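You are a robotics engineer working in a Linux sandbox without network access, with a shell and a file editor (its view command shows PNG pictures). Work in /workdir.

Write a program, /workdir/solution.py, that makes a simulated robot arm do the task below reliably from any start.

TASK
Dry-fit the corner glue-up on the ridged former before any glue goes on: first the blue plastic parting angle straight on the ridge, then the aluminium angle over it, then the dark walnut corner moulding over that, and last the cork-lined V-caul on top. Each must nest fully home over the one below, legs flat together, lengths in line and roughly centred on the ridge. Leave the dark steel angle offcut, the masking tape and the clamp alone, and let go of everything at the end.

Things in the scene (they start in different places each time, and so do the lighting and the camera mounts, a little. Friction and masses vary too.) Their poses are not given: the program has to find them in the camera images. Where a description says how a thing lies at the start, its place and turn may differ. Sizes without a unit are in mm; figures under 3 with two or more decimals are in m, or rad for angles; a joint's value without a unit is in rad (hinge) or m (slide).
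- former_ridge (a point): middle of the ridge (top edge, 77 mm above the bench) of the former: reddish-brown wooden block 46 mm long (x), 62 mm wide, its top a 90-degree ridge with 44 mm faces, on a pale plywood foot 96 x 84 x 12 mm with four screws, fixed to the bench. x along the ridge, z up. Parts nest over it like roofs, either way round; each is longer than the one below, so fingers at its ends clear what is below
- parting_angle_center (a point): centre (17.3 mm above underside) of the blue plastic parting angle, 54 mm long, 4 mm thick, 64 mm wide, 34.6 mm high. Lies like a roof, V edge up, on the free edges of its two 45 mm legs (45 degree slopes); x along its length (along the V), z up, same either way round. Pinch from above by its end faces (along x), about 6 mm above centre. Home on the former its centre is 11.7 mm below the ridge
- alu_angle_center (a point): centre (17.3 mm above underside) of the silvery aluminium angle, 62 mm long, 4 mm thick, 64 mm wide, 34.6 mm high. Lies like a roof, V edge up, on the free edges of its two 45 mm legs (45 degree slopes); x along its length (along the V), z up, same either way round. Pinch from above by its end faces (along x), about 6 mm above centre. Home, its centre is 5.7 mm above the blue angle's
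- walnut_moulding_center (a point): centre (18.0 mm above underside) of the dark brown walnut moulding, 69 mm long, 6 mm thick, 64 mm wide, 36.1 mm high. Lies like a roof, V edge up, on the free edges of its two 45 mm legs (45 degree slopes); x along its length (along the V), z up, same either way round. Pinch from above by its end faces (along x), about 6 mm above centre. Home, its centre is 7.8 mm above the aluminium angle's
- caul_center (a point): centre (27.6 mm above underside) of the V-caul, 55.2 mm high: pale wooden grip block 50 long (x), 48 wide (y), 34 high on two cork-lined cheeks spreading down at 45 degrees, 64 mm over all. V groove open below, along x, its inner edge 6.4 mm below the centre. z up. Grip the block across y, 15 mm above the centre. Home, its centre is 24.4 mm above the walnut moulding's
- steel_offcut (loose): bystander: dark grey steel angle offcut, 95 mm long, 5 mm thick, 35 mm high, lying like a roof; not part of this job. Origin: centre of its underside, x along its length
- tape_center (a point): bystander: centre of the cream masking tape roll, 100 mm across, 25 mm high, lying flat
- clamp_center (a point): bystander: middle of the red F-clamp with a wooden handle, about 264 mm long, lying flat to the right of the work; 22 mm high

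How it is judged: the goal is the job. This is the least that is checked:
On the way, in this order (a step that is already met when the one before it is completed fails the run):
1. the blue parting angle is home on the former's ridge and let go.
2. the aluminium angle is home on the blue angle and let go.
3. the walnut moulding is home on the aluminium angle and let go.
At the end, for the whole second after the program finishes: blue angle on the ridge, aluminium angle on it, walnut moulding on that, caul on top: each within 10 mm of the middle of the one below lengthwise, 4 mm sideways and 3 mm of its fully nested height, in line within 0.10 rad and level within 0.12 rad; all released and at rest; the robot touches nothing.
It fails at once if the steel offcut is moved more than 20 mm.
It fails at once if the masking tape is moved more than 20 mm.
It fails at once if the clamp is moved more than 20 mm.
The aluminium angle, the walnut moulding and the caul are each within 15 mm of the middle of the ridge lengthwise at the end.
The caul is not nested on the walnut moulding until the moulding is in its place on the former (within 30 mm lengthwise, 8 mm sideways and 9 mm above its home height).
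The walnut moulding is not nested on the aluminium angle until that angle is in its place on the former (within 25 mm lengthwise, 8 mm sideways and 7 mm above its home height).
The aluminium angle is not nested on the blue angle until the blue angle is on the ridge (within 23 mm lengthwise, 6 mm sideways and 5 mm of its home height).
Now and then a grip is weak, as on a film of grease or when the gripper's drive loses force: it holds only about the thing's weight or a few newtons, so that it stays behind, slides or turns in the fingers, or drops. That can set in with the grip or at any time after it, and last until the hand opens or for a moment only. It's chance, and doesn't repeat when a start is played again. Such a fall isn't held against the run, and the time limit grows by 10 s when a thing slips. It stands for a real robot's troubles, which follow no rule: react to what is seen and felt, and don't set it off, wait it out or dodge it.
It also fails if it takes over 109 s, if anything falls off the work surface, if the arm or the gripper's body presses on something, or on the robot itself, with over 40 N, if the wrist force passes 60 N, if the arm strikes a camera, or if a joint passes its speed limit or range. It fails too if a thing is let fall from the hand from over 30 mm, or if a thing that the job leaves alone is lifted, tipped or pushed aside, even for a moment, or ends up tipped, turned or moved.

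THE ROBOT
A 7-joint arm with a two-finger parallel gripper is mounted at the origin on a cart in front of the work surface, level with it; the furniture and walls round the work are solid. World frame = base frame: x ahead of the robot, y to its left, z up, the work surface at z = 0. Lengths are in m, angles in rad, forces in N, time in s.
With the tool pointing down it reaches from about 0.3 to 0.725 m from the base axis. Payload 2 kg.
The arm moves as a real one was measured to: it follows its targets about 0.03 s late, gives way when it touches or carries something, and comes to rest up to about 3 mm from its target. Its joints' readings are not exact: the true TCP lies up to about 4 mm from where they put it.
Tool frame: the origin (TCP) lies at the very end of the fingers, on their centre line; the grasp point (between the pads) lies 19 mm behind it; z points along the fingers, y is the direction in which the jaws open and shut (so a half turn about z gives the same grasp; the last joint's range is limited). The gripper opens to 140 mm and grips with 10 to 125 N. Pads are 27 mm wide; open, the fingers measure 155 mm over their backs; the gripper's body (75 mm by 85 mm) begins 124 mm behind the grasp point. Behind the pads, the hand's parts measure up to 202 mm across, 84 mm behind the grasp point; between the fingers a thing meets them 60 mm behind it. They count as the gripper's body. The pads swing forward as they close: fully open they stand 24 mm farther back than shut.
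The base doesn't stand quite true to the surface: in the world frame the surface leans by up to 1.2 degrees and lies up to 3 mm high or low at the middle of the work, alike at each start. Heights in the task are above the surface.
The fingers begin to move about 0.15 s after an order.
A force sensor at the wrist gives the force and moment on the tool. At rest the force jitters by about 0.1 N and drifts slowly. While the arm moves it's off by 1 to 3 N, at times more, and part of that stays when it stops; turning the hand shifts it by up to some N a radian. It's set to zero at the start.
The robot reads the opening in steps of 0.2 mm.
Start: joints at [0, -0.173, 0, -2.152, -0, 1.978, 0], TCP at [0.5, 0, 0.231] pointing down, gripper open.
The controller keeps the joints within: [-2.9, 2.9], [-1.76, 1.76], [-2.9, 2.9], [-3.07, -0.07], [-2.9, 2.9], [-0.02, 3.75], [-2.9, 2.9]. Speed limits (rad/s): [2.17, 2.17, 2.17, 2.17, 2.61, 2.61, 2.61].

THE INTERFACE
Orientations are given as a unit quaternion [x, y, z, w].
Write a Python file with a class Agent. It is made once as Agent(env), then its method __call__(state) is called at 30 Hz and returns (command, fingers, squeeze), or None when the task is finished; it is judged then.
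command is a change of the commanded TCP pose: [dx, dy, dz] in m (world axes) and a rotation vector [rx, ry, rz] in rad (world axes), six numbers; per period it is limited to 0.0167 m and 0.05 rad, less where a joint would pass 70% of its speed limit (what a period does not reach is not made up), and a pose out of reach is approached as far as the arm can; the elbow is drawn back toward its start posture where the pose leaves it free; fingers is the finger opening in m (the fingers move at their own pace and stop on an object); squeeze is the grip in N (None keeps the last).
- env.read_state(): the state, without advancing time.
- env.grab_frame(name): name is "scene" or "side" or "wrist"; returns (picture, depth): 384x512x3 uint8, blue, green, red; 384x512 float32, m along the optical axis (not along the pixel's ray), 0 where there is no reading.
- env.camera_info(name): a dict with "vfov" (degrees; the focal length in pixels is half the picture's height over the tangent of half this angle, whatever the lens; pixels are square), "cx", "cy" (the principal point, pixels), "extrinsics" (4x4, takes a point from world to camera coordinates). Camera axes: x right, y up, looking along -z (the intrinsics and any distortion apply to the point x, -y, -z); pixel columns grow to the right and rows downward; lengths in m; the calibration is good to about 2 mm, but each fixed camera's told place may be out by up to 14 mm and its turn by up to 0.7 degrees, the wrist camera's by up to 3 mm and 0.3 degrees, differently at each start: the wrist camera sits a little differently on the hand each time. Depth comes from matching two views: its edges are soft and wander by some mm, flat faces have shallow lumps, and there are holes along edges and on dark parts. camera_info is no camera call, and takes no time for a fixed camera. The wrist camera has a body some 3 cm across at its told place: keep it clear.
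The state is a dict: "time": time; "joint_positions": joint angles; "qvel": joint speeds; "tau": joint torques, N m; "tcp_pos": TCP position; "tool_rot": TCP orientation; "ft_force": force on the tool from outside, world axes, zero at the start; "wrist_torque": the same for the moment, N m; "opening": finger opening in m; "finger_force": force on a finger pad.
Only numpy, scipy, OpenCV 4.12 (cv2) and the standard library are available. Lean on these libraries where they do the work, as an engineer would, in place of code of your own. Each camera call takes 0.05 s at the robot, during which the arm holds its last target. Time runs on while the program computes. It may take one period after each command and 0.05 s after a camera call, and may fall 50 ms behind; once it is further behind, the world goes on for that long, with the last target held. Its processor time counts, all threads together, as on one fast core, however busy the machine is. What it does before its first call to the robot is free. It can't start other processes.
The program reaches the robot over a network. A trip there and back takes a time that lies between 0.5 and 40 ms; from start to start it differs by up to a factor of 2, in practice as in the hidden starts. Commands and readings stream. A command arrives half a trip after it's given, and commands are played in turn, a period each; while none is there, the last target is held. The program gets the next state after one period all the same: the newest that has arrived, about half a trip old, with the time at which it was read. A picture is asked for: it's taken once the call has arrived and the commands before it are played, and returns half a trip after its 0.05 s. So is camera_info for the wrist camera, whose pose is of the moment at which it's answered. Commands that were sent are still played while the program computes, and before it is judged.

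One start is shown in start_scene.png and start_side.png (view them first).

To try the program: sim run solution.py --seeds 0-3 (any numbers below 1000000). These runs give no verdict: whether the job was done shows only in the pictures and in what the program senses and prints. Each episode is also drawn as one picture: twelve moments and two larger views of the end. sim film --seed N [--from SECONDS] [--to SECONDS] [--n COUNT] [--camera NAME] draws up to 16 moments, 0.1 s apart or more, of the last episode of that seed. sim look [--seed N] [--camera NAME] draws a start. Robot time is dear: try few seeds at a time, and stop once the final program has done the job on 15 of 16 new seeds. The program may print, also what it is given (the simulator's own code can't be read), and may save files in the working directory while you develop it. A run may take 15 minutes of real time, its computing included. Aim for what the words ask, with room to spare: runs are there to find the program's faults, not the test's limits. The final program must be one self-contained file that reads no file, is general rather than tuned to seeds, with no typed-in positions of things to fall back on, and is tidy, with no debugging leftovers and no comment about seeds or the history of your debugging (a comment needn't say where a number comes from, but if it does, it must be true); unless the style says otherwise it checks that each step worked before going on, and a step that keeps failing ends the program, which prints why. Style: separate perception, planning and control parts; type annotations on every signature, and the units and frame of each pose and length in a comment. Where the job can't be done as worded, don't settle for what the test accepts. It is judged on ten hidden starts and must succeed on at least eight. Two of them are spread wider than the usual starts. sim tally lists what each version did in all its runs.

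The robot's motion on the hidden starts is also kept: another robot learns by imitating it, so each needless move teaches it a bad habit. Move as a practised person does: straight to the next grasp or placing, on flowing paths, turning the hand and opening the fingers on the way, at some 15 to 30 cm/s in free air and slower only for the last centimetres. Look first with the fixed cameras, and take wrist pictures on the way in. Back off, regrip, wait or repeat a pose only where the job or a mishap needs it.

View /workdir/start_scene.png

View /workdir/start_side.png

```bash
cd /workdir; ls -la; sim --help; sim run --help; sim look --help; nproc; python3 -c "import cv2, scipy, numpy; print(cv2.__version__, scipy.__version__, numpy.__version__)"; python3 -c "import matplotlib"
```

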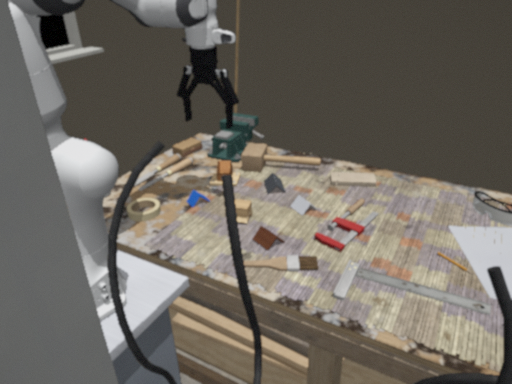

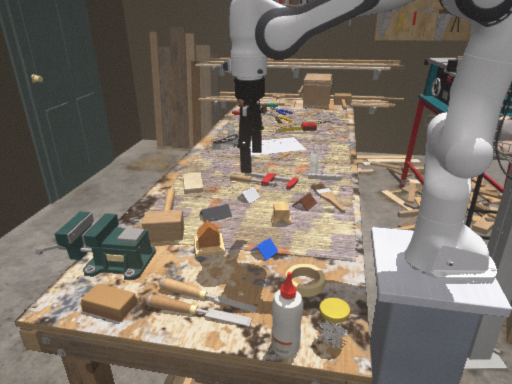

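```text
total 628
drwxr-xr-x  3 agent agent   4096 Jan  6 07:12 .
drwxr-xr-x 23 root  root    4096 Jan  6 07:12 ..
drwxr-xr-x  2 agent agent   4096 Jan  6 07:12 pics
-rw-r--r--  1 agent agent 293532 Jan  1  1970 start_scene.png
-rw-r--r--  1 agent agent 334099 Jan  1  1970 start_side.png
usage: sim [-h] {run,look,film,tally} ...

positional arguments:
  {run,look,film,tally}

options:
  -h, --help            show this help message and exit
usage: sim run [-h] [--seeds SEEDS] [--film] program

positional arguments:
  program

options:
  -h, --help     show this help message and exit
  --seeds SEEDS
  --film
usage: sim look [-h] [--seed SEED] [--camera CAMERA]

options:
  -h, --help       show this help message and exit
  --seed SEED
  --camera CAMERA
4
4.12.0 1.16.1 2.3.5
Traceback (most recent call last):
  File "<string>", line 1, in <module>
    import matplotlib
ModuleNotFoundError: No module named 'matplotlib'
```

```bash
cd /workdir; mkdir -p dev data; cat > dev/grab.py <<'E'
import numpy as np, pickle, time, os
class Agent:
    def __init__(s, env):
        s.env=env; s.n=0
    def __call__(s, st):
        d={'st':st}
        for c in ('scene','side','wrist'):
            d[c]=s.env.grab_frame(c)+(s.env.camera_info(c),)
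        k=len([f for f in os.listdir('/workdir/data') if f.startswith('g')])
        pickle.dump(d,open(f'/workdir/data/g{k}.pkl','wb'))
        print(k,st,[d[c][2] for c in ('scene','side','wrist')])
        return None
E
sim run dev/grab.py --seeds 0-1; ls data pics
```

```text
seed 0: ran (1.47 s)
  peaks (forces smoothed over 0.04 s; joint_speed as a share of its limit): {'wrist_N': 0.02, 'joint_speed': 0.0}
  printed:
    1 {'time': 0.0, 'joint_positions': array([-3.91541426e-05, -1.73515892e-01, -1.44987800e-05, -2.15373183e+00,
           -9.83141595e-05,  1.97896912e+00,  4.30798405e-06]), 'qvel': array([-0.00370098, -0.00162996, -0.00323533, -0.00018497,  0.00168685,
            0.00599296,  0.00055522]), 'tau': array([ 1.33152914e-01, -2.58491304e+01, -1.99313155e-02,  2.47729170e+01,
            6.57985238e-01,  2.77957428e+00,  9.41599898e-02]), 'tcp_pos': array([ 4.99371861e-01, -5.46541901e-05,  2.30342772e-01]), 'tool_rot': array([ 9.99999805e-01, -9.33062411e-06, -6.23410047e-04,  4.38396418e-05]), 'ft_force': array([0., 0., 0.]), 'wrist_torque': array([-0.00141999, -0.0009185 , -0.0021359 ]), 'finger_force': 0.0, 'opening': 0.14007} [{'vfov': 49.26487567697826, 'cx': 259.6056548581881, 'cy': 191.34178993587386, 'extrinsics': array([[ 0.45276367, -0.89100789, -0.03331663, -0.404589  ],
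           [ 0.45065797,  0.19643926,  0.87081514, -0.25433471],
           [-0.76935847, -0.40928786,  0.49048036, -0.99816221],
           [ 0.        ,  0.        ,  0.        ,  1.        ]])}, {'vfov': 52.02500554019536, 'cx': 255.38624114076922, 'cy': 190.60502963446308, 'extrinsics': array([[-0.98120205, -0.19297731, -0.00151495,  0.46611908],
           [ 0.08353173, -0.43177148,  0.89810681, -0.18364501],
           [-0.17396835,  0.88109769,  0.43977479, -1.10364485],
           [ 0.        ,  0.        ,  0.        ,  1.        ]])}, {'vfov': 53.47792053022223, 'cx': 252.42042010437896, 'cy': 194.86125723604675, 'extrinsics': array([[ 1.01768724e-06,  9.99999906e-01, -4.34585401e-04,
             7.61461835e-03],
           [-9.76600216e-01, -9.24692889e-05, -2.15062801e-01,
             5.16266578e-01],
           [-2.15062821e-01,  4.24635063e-04,  9.76600124e-01,
            -3.51579916e-01],
           [ 0.00000000e+00,  0.00000000e+00,  0.00000000e+00,
             1.00000000e+00]])}]
seed 1: ran (1.46 s)
  peaks (forces smoothed over 0.04 s; joint_speed as a share of its limit): {'wrist_N': 0.02, 'joint_speed': 0.0}
  printed:
    0 {'time': 0.0, 'joint_positions': array([-3.76333684e-05, -1.73514498e-01, -1.66196347e-05, -2.15373334e+00,
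           -9.78845595e-05,  1.97897314e+00,  1.30206284e-06]), 'qvel': array([-0.0031507 , -0.00023246,  0.00394407,  0.00307042,  0.00215921,
            0.0031366 ,  0.00163331]), 'tau': array([ 1.33672862e-01, -2.58452615e+01, -1.80713914e-02,  2.47775225e+01,
            6.61431611e-01,  2.78106021e+00,  9.40994132e-02]), 'tcp_pos': array([ 4.99372481e-01, -5.47769662e-05,  2.30341712e-01]), 'tool_rot': array([ 9.99999805e-01, -8.19689762e-06, -6.22852590e-04,  4.34583068e-05]), 'ft_force': array([0., 0., 0.]), 'wrist_torque': array([ 0.00210772, -0.00482237,  0.00142675]), 'finger_force': 0.0, 'opening': 0.14007} [{'vfov': 49.26487567697826, 'cx': 259.6056548581881, 'cy': 191.34178993587386, 'extrinsics': array([[ 0.46920718, -0.88307335, -0.00510693, -0.40177783],
           [ 0.42934172,  0.22306281,  0.87516209, -0.25673107],
           [-0.77169315, -0.41282495,  0.4838029 , -0.97095847],
           [ 0.        ,  0.        ,  0.        ,  1.        ]])}, {'vfov': 52.02500554019536, 'cx': 255.38624114076922, 'cy': 190.60502963446308, 'extrinsics': array([[-0.98482909, -0.17351405,  0.00212767,  0.46398869],
           [ 0.08036782, -0.44521515,  0.89180967, -0.18642603],
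           [-0.15379424,  0.8784511 ,  0.45240578, -1.12679923],
           [ 0.        ,  0.        ,  0.        ,  1.        ]])}, {'vfov': 53.47792053022223, 'cx': 252.42042010437896, 'cy': 194.86125723604675, 'extrinsics': array([[ 9.82521112e-07,  9.99999906e-01, -4.34705561e-04,
             7.61427273e-03],
           [-9.76600243e-01, -9.25294218e-05, -2.15062681e-01,
             5.16267013e-01],
           [-2.15062701e-01,  4.24744860e-04,  9.76600151e-01,
            -3.51581761e-01],
           [ 0.00000000e+00,  0.00000000e+00,  0.00000000e+00,
             1.00000000e+00]])}]
2 run
data:
g0.pkl
g1.pkl

pics:
```

```bash
cd /workdir; cat > dev/view.py <<'E'
import pickle,sys,cv2,numpy as np
d=pickle.load(open(sys.argv[1],'rb'))
rows=[]
for c in ('scene','side','wrist'):
    im,dp,info=d[c]
    f=192/np.tan(np.radians(info['vfov']/2))
    v,u=np.mgrid[:384,:512]
    P=np.stack([(u-info['cx'])/f*dp,-(v-info['cy'])/f*dp,-dp],-1)
    T=np.linalg.inv(info['extrinsics']); W=P@T[:3,:3].T+T[:3,3]
    print(c,T[:3,3])
    h=cv2.applyColorMap(np.clip((W[...,2]+.02)/.11*255,0,255).astype(np.uint8),cv2.COLORMAP_TURBO); h[dp==0]=0
    r=np.hstack([im,h]); cv2.imwrite(f'pics/v_{c}.png',cv2.resize(r,None,fx=2,fy=2,interpolation=cv2.INTER_CUBIC))
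E
python3 dev/view.py data/g1.pkl
```

View /workdir/pics/v_wrist.png

View /workdir/pics/v_side.png

View /workdir/pics/v_scene.png

```text
scene [-0.47014339 -0.71906634  0.69757794]
side [0.28069791 0.98307666 0.65099416]
wrist [ 0.42857428 -0.00741759  0.45438604]
```

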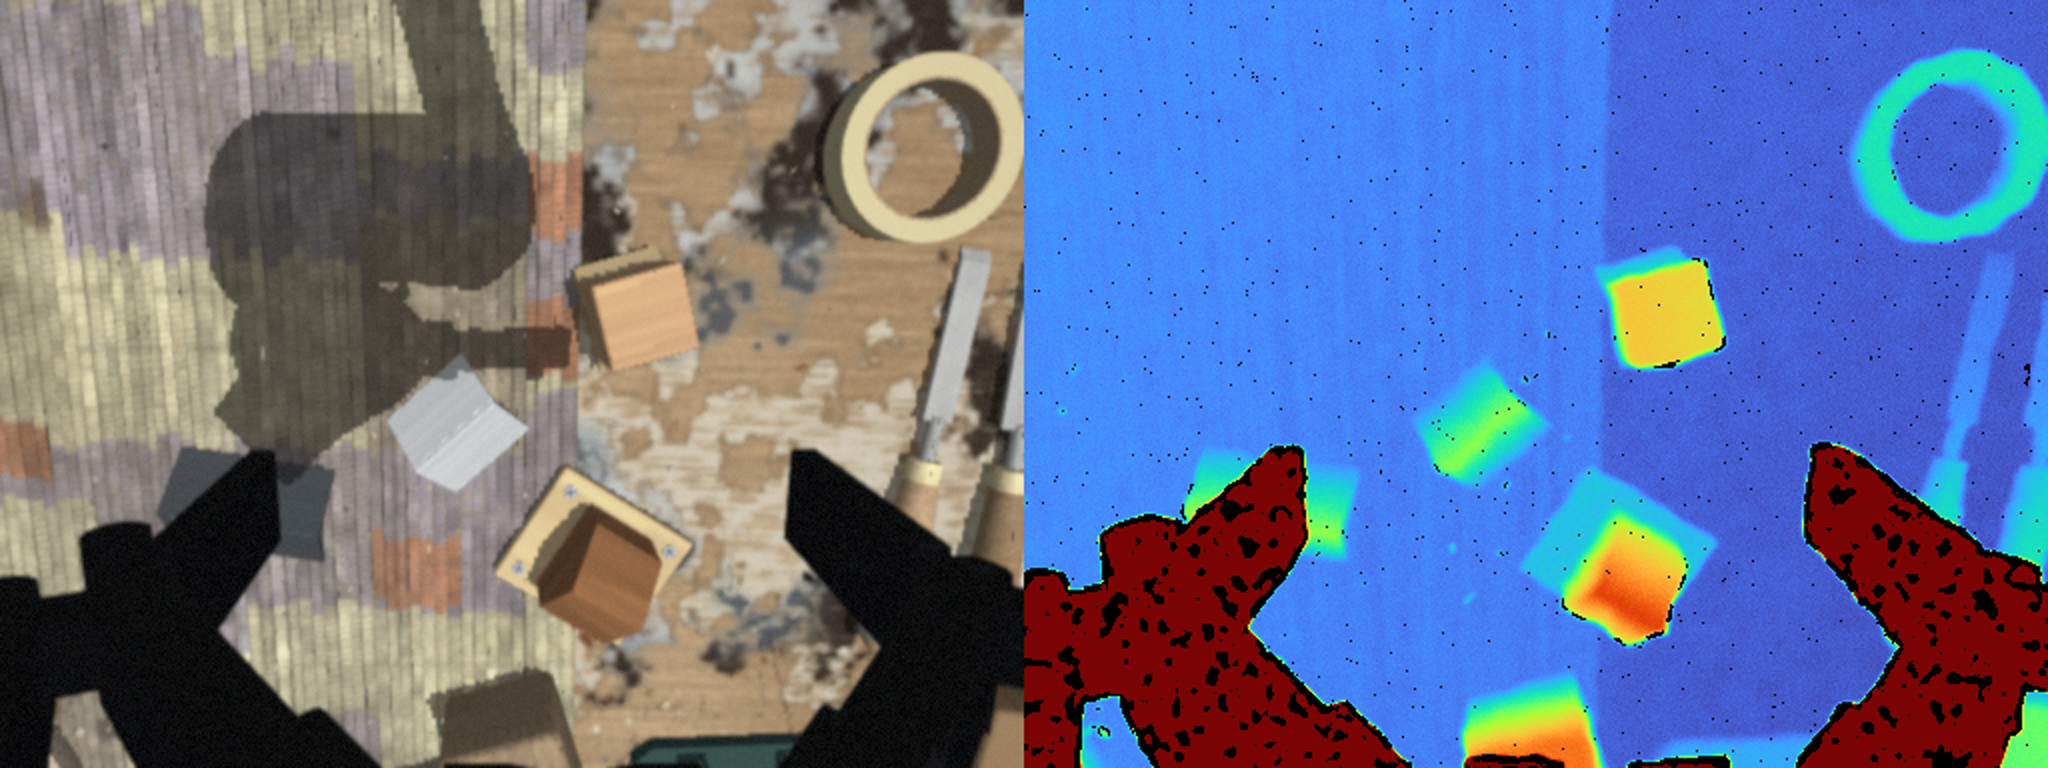

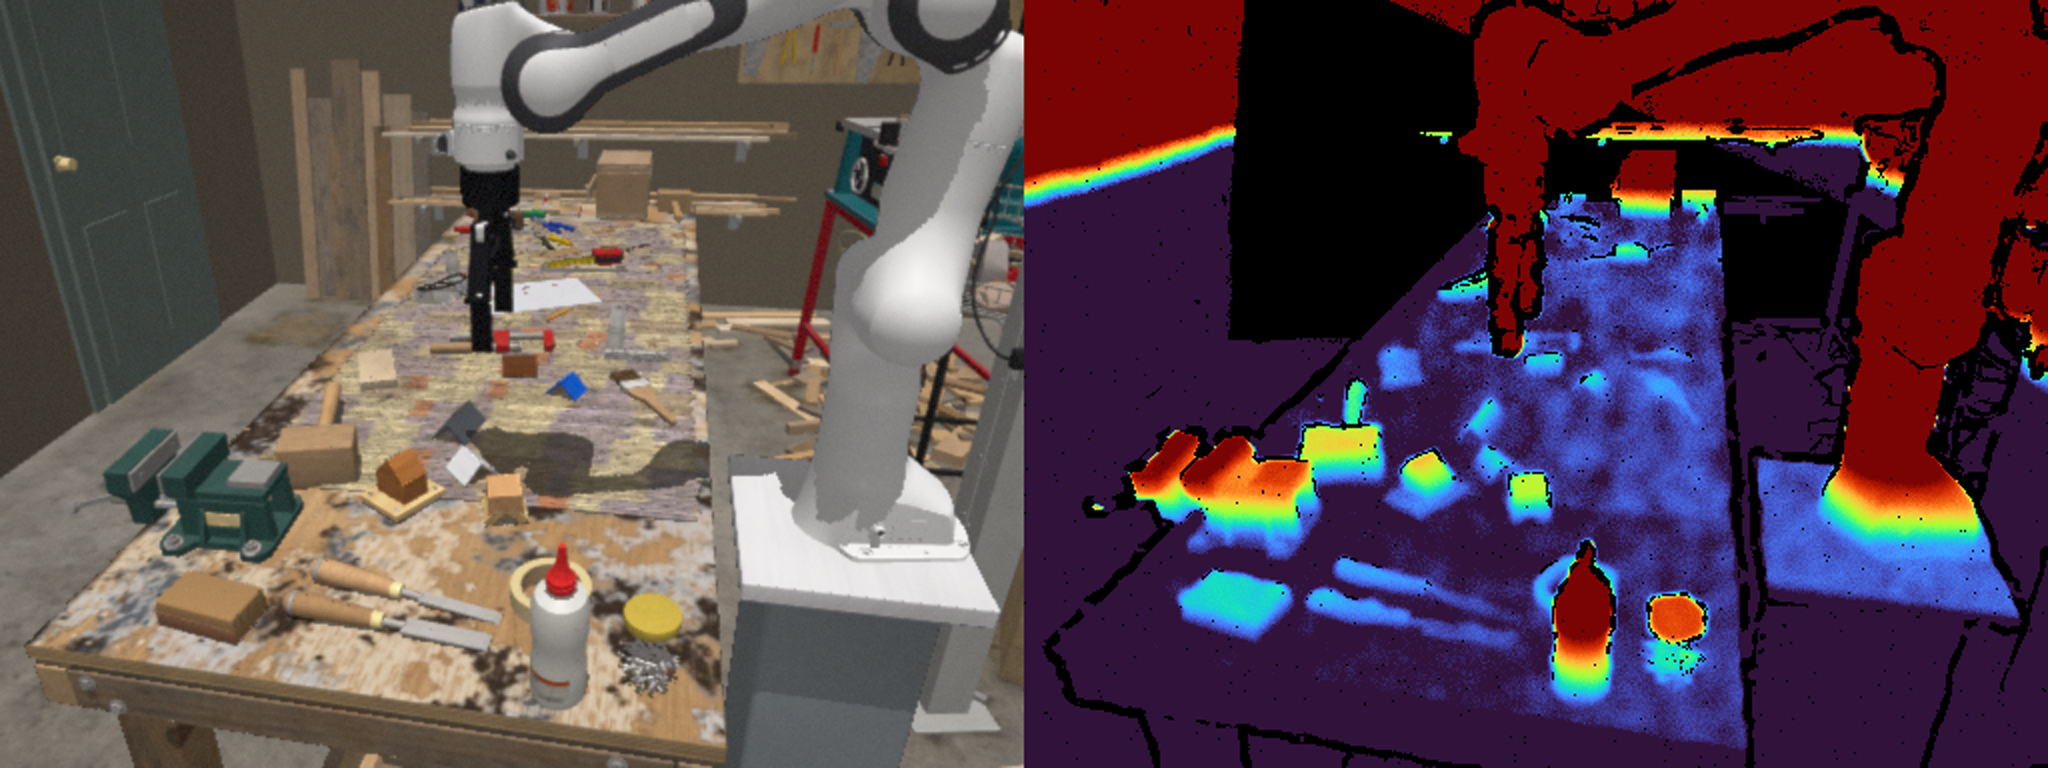

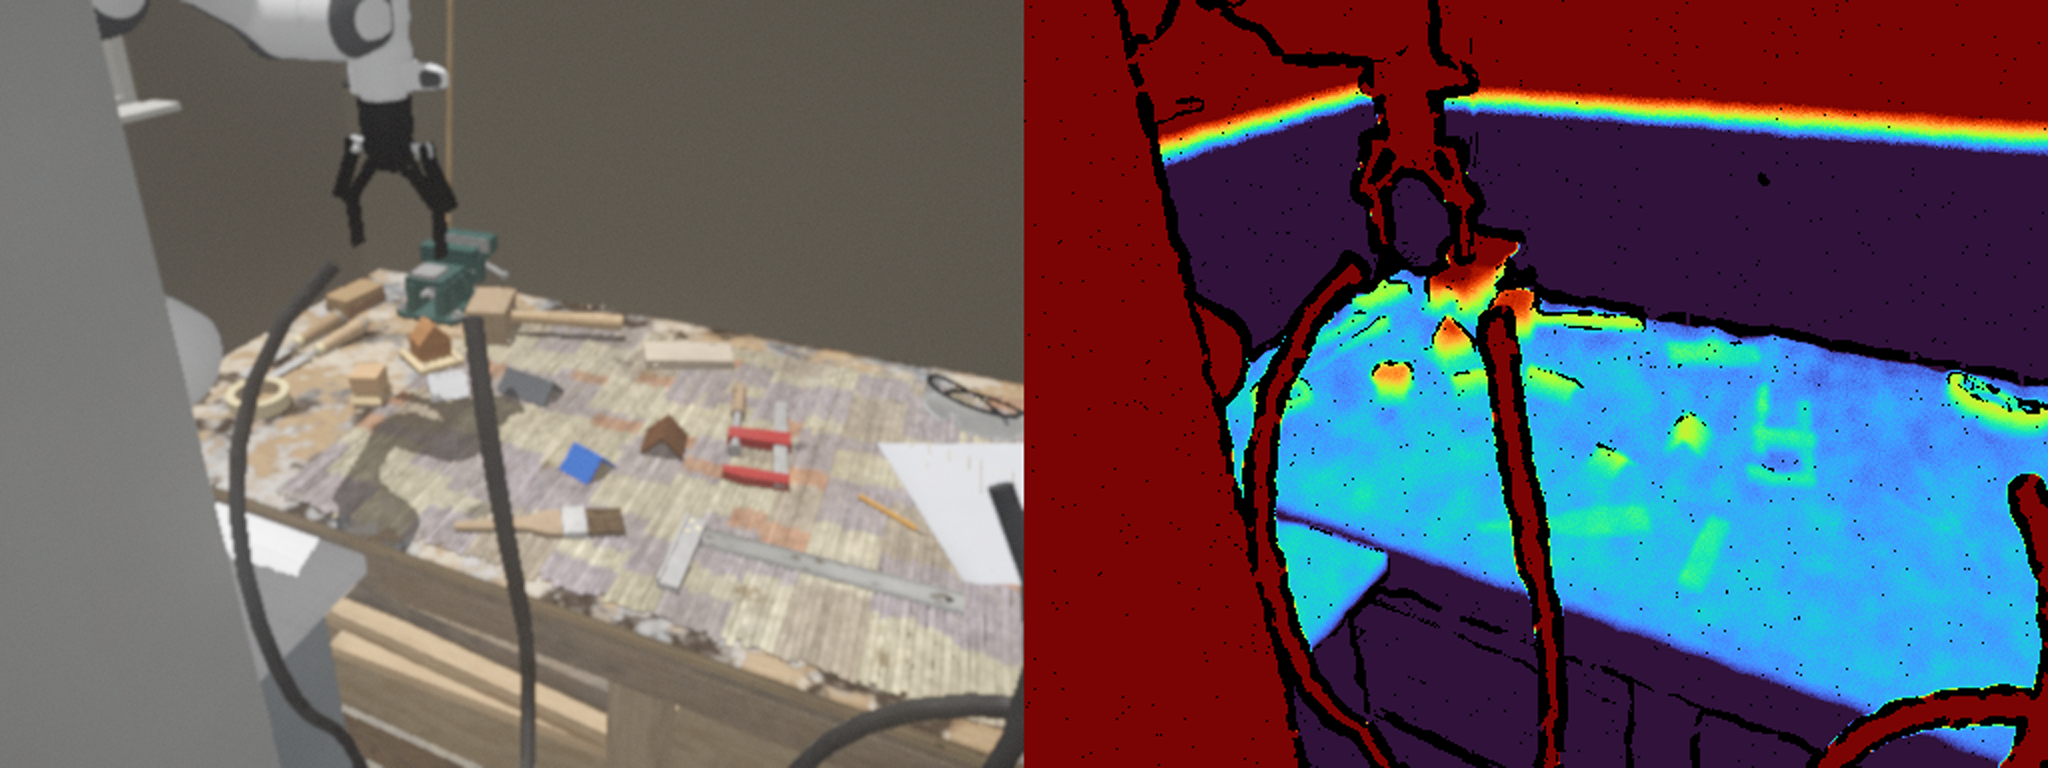

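```bash
cd /workdir; mv data/g1.pkl data/s0.pkl; mv data/g0.pkl data/s1.pkl; cat > dev/grab.py <<'E'
import numpy as np, pickle, time, os
class Agent:
    def __init__(s, env):
        s.env=env; s.n=0
    def __call__(s, st):
        d={'st':st}
        for c in ('scene','side','wrist'):
            d[c]=s.env.grab_frame(c)+(s.env.camera_info(c),)
        k='%d'%(abs(d['scene'][2]['extrinsics'][0,3])*1e7)
        pickle.dump(d,open(f'/workdir/data/g{k}.pkl','wb'))
        print('ID',k)
        return None
E
sim run dev/grab.py --seeds 2-13 > /tmp/o; cat /tmp/o | awk '/^seed/{s=$2;sub(":","",s)} /ID/{print "mv data/g"$2".pkl data/s"s".pkl"}' | sh; ls data pics; tail -5 /tmp/o
cat > dev/top.py <<'E'
import pickle,cv2,numpy as np
ims=[];ims2=[]
for s in range(12):
    d=pickle.load(open(f'data/s{s}.pkl','rb'))
    ims.append(d['side'][0][130:330,110:410]); ims2.append(d['wrist'][0])
g=np.vstack([np.hstack(ims[i*3:i*3+3]) for i in range(4)]); cv2.imwrite('pics/a.png',cv2.resize(g,None,fx=2,fy=2,interpolation=cv2.INTER_CUBIC))
g=np.vstack([np.hstack(ims2[i*4:i*4+4]) for i in range(3)]); cv2.imwrite('pics/b.png',g)
E
python3 dev/top.py
```

View /workdir/pics/a.png

View /workdir/pics/b.png

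```text
data:
s0.pkl
s1.pkl
s10.pkl
s11.pkl
s12.pkl
s13.pkl
s2.pkl
s3.pkl
s4.pkl
s5.pkl
s6.pkl
s7.pkl
s8.pkl
s9.pkl

pics:
v_scene.png
v_side.png
v_wrist.png
seed 13: ran (1.47 s)
  peaks (forces smoothed over 0.04 s; joint_speed as a share of its limit): {'wrist_N': 0.02, 'joint_speed': 0.0}
  printed:
    ID 4119028
12 run
```

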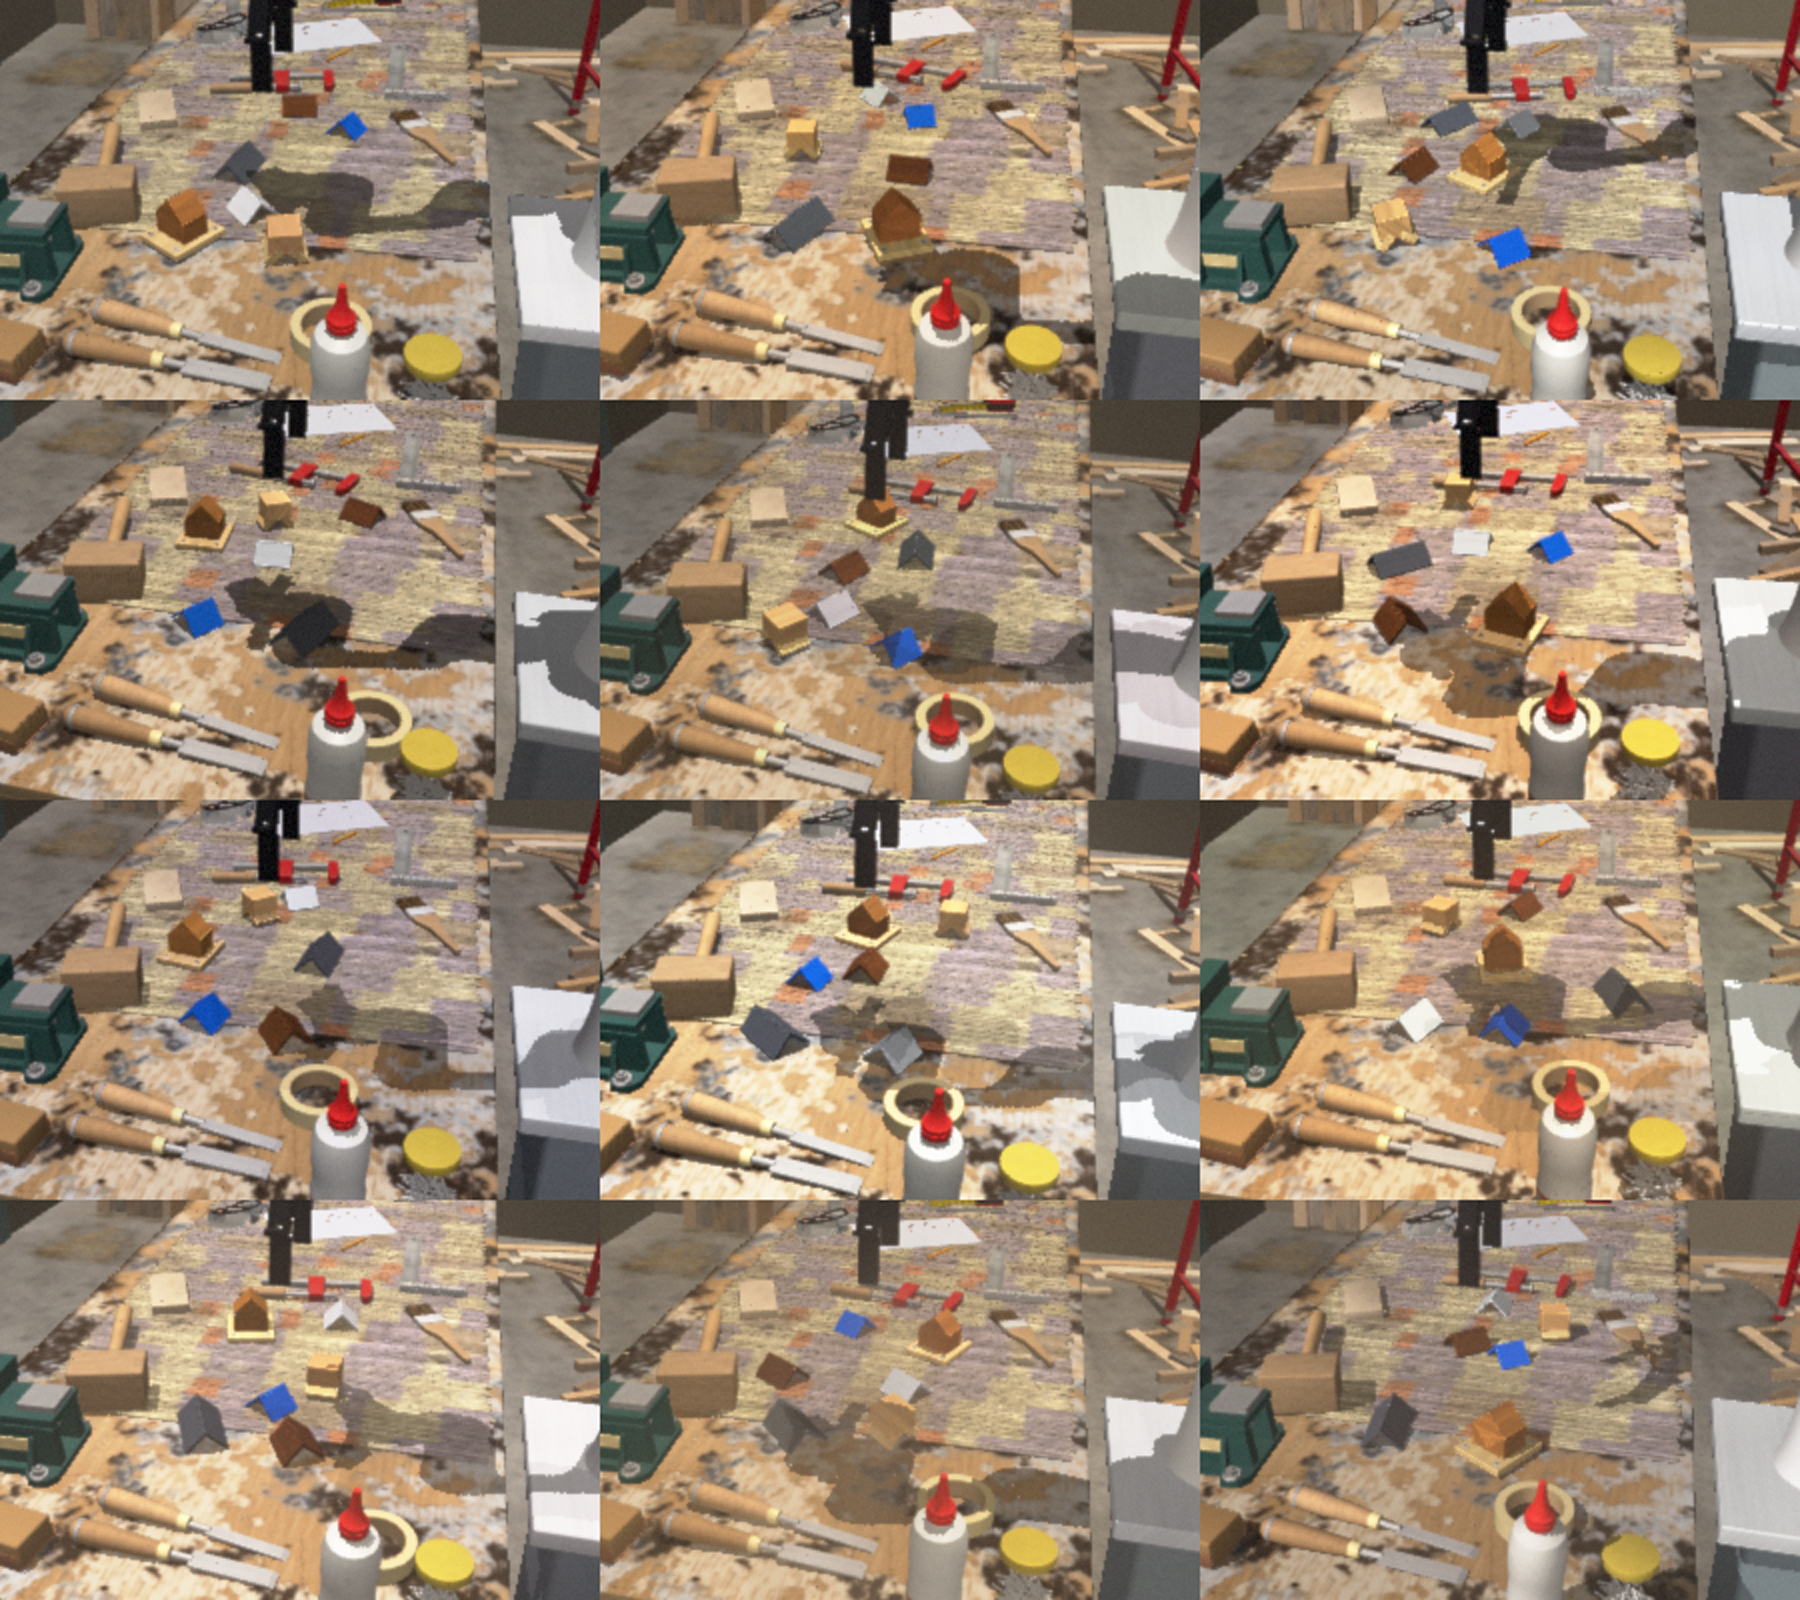

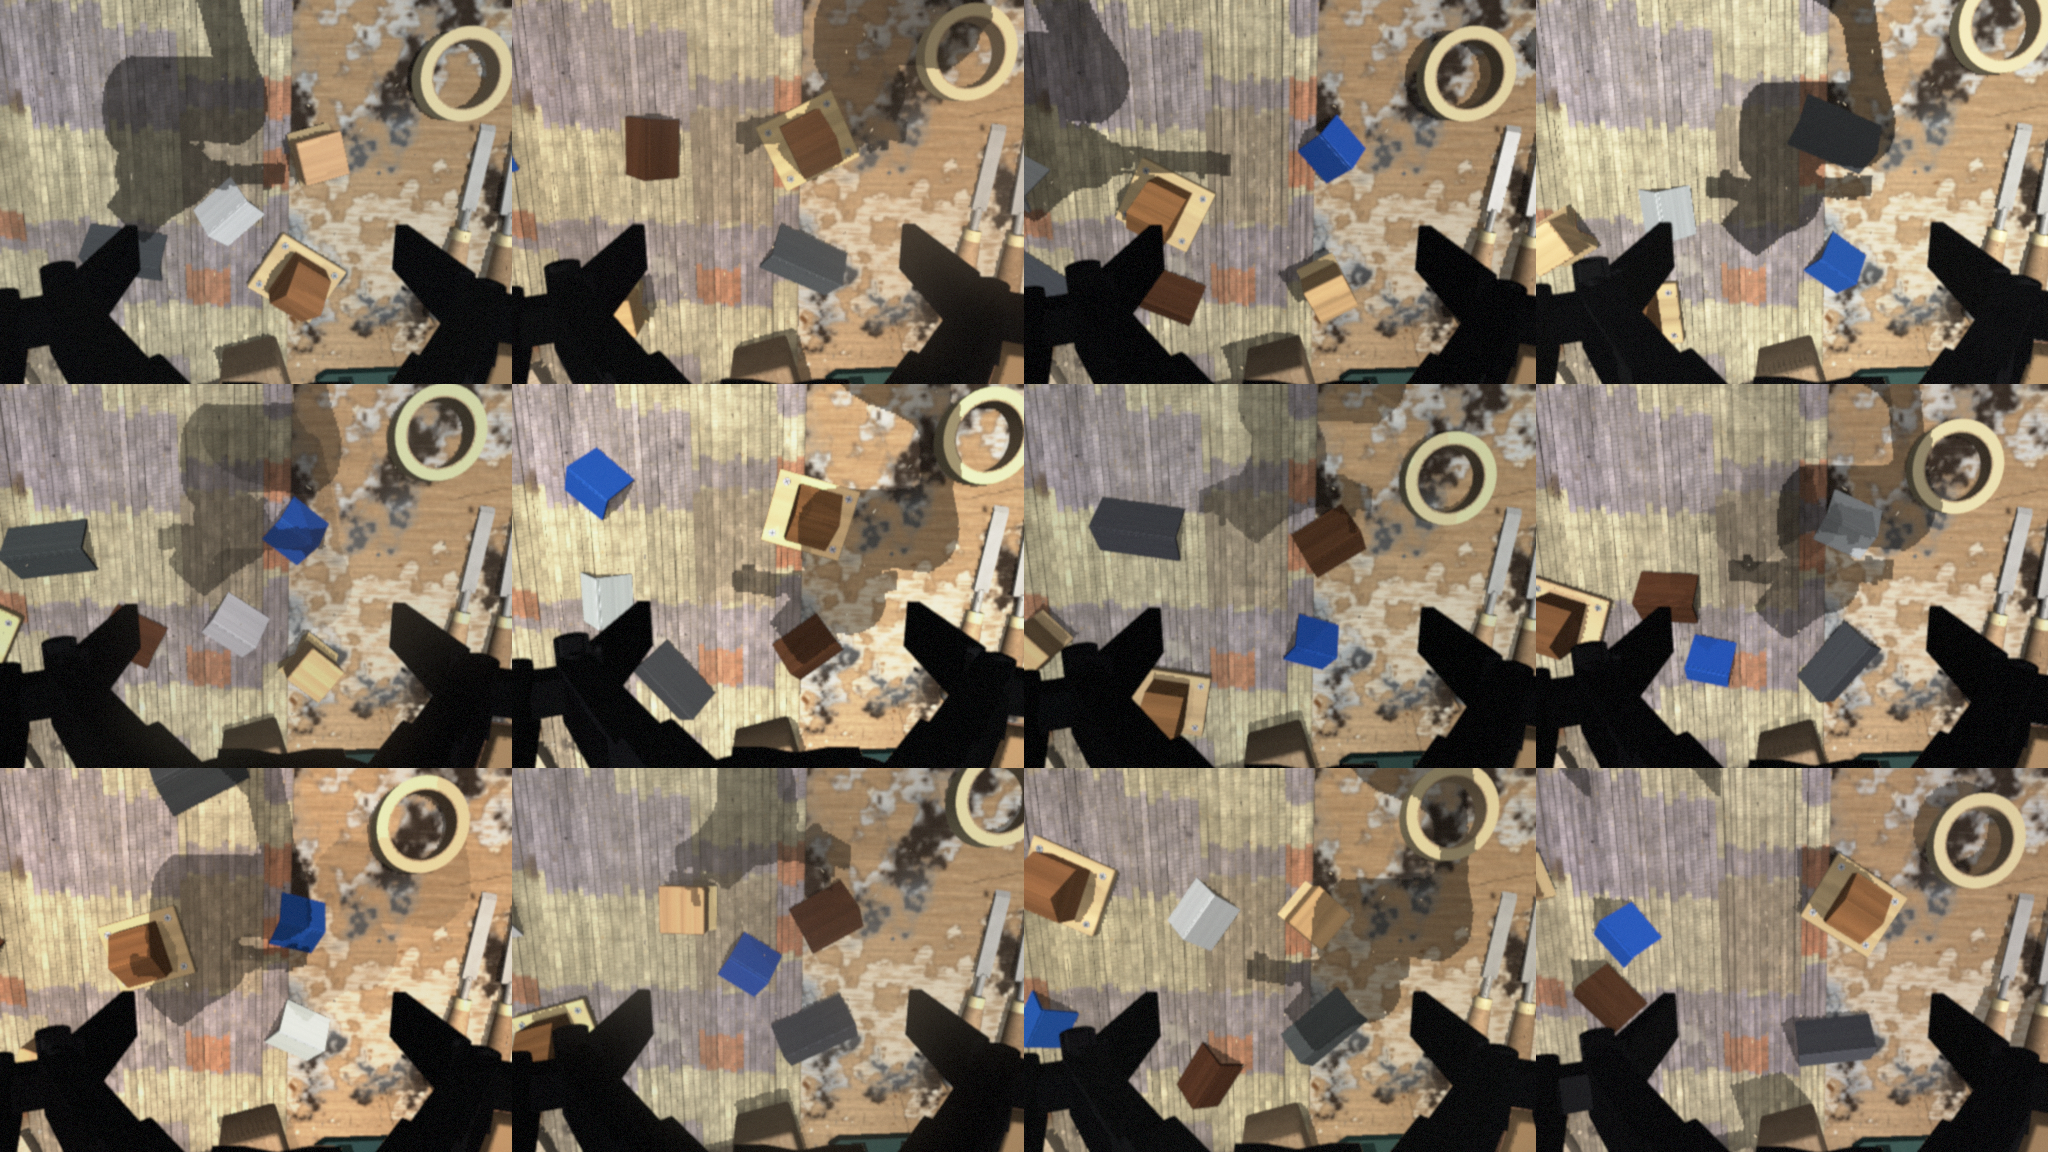

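```bash
cd /workdir; cat > dev/top.py <<'E'
import pickle,cv2,numpy as np,sys
def cloud(im,dp,info):
    f=192/np.tan(np.radians(info['vfov']/2))
    v,u=np.mgrid[:384,:512]
    P=np.stack([(u-info['cx'])/f*dp,-(v-info['cy'])/f*dp,-dp],-1)
    T=np.linalg.inv(info['extrinsics']); return P@T[:3,:3].T+T[:3,3]
rows=[]
for s in map(int,sys.argv[1:]):
    d=pickle.load(open(f'data/s{s}.pkl','rb')); r=[]
    for c in ('scene','side','wrist'):
        im,dp,info=d[c]; W=cloud(im,dp,info)
        m=(dp>0)&(W[...,0]>.25)&(W[...,0]<.8)&(W[...,1]>-.5)&(W[...,1]<.3)&(abs(W[...,2])<.14)
        p=W[m];col=im[m]
        A=np.c_[p[:,:2]-[.5,-.1],np.ones(len(p))]; k=(abs(p[:,2]-np.median(p[:,2]))<.015)
        for t in (.01,.006,.004,.003):
            co=np.linalg.lstsq(A[k],p[k,2],rcond=None)[0]; h=p[:,2]-A@co; k=abs(h)<t
        print(s,c,co.round(4),h[k].std().round(4))
        C=np.zeros((480,330,3),np.uint8);H=C.copy()
        hc=cv2.applyColorMap(np.clip((h+.01)/.09*255,0,255).astype(np.uint8)[:,None],cv2.COLORMAP_TURBO)[:,0]
        for i in np.argsort(h):
            q=(int((p[i,0]-.25)*600),int((.3-p[i,1])*600)); rr=1 if c=='wrist' else 2
            cv2.circle(C,q,rr,col[i].tolist(),-1);cv2.circle(H,q,rr,hc[i].tolist(),-1)
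        r+=[C,H]
    rows.append(np.hstack(r))
cv2.imwrite('pics/a.png',np.vstack(rows))
E
python3 dev/top.py 0 5 7
```

View /workdir/pics/a.png

```text
0 scene [-0.0105 -0.0001  0.0064] 0.0016
0 side [-0.016  -0.0082 -0.0166] 0.0016
0 wrist [-0.003  -0.018  -0.0026] 0.0013
5 scene [-0.0102 -0.0124 -0.0044] 0.0016
5 side [-0.0023 -0.0079 -0.0034] 0.0016
5 wrist [-0.004  -0.0138 -0.0034] 0.0014
7 scene [-0.0102 -0.006  -0.0039] 0.0016
7 side [-0.004  -0.0138 -0.0006] 0.0016
7 wrist [-0.0006 -0.0131 -0.002 ] 0.0014
```

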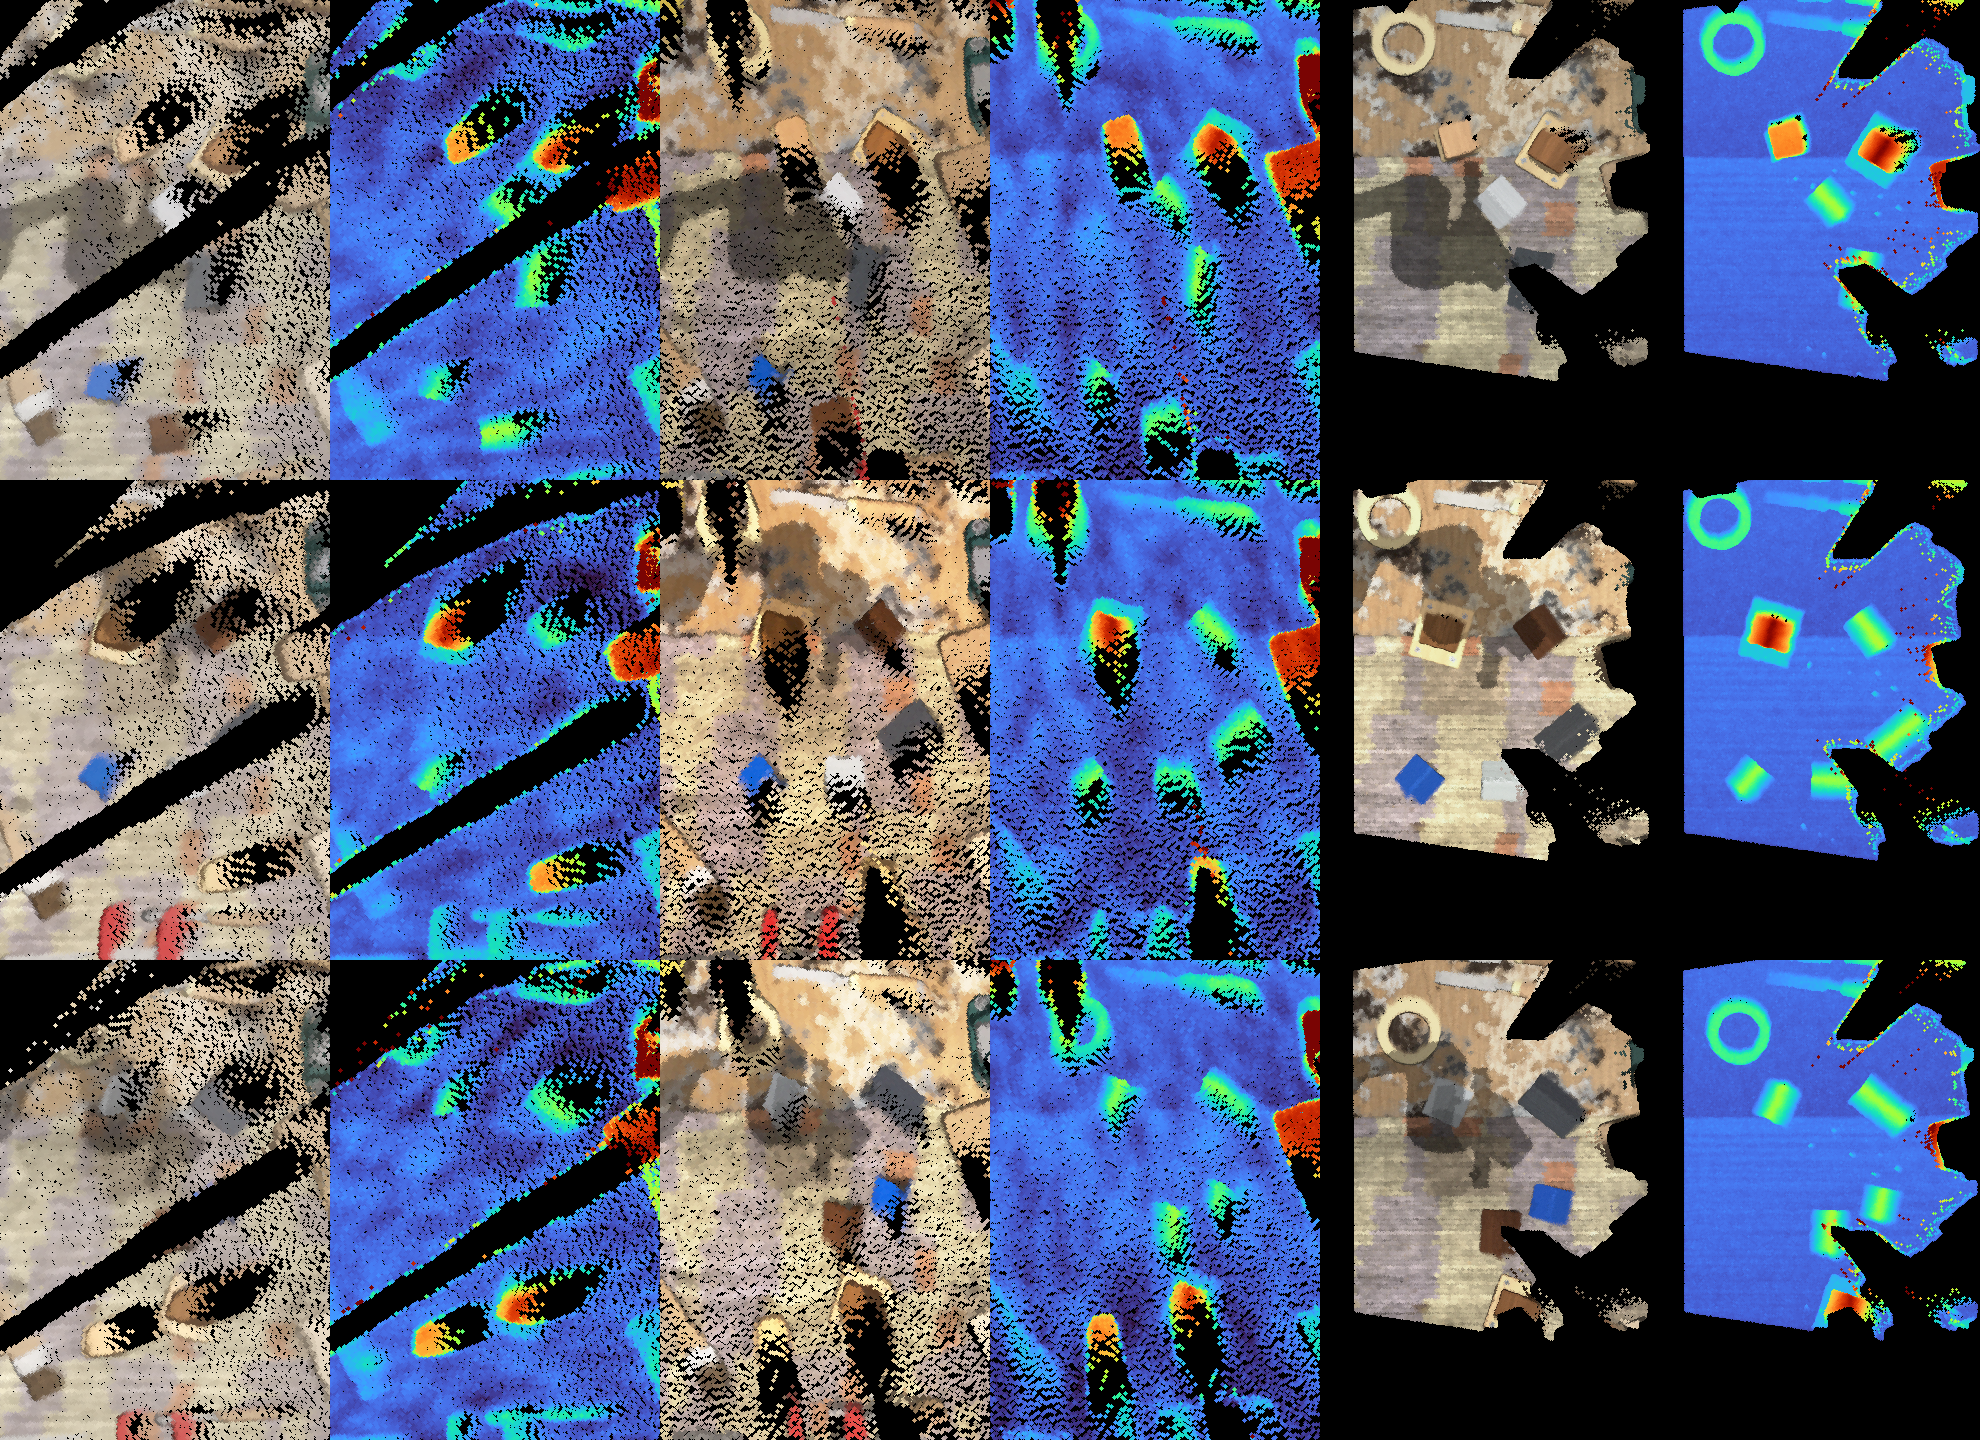

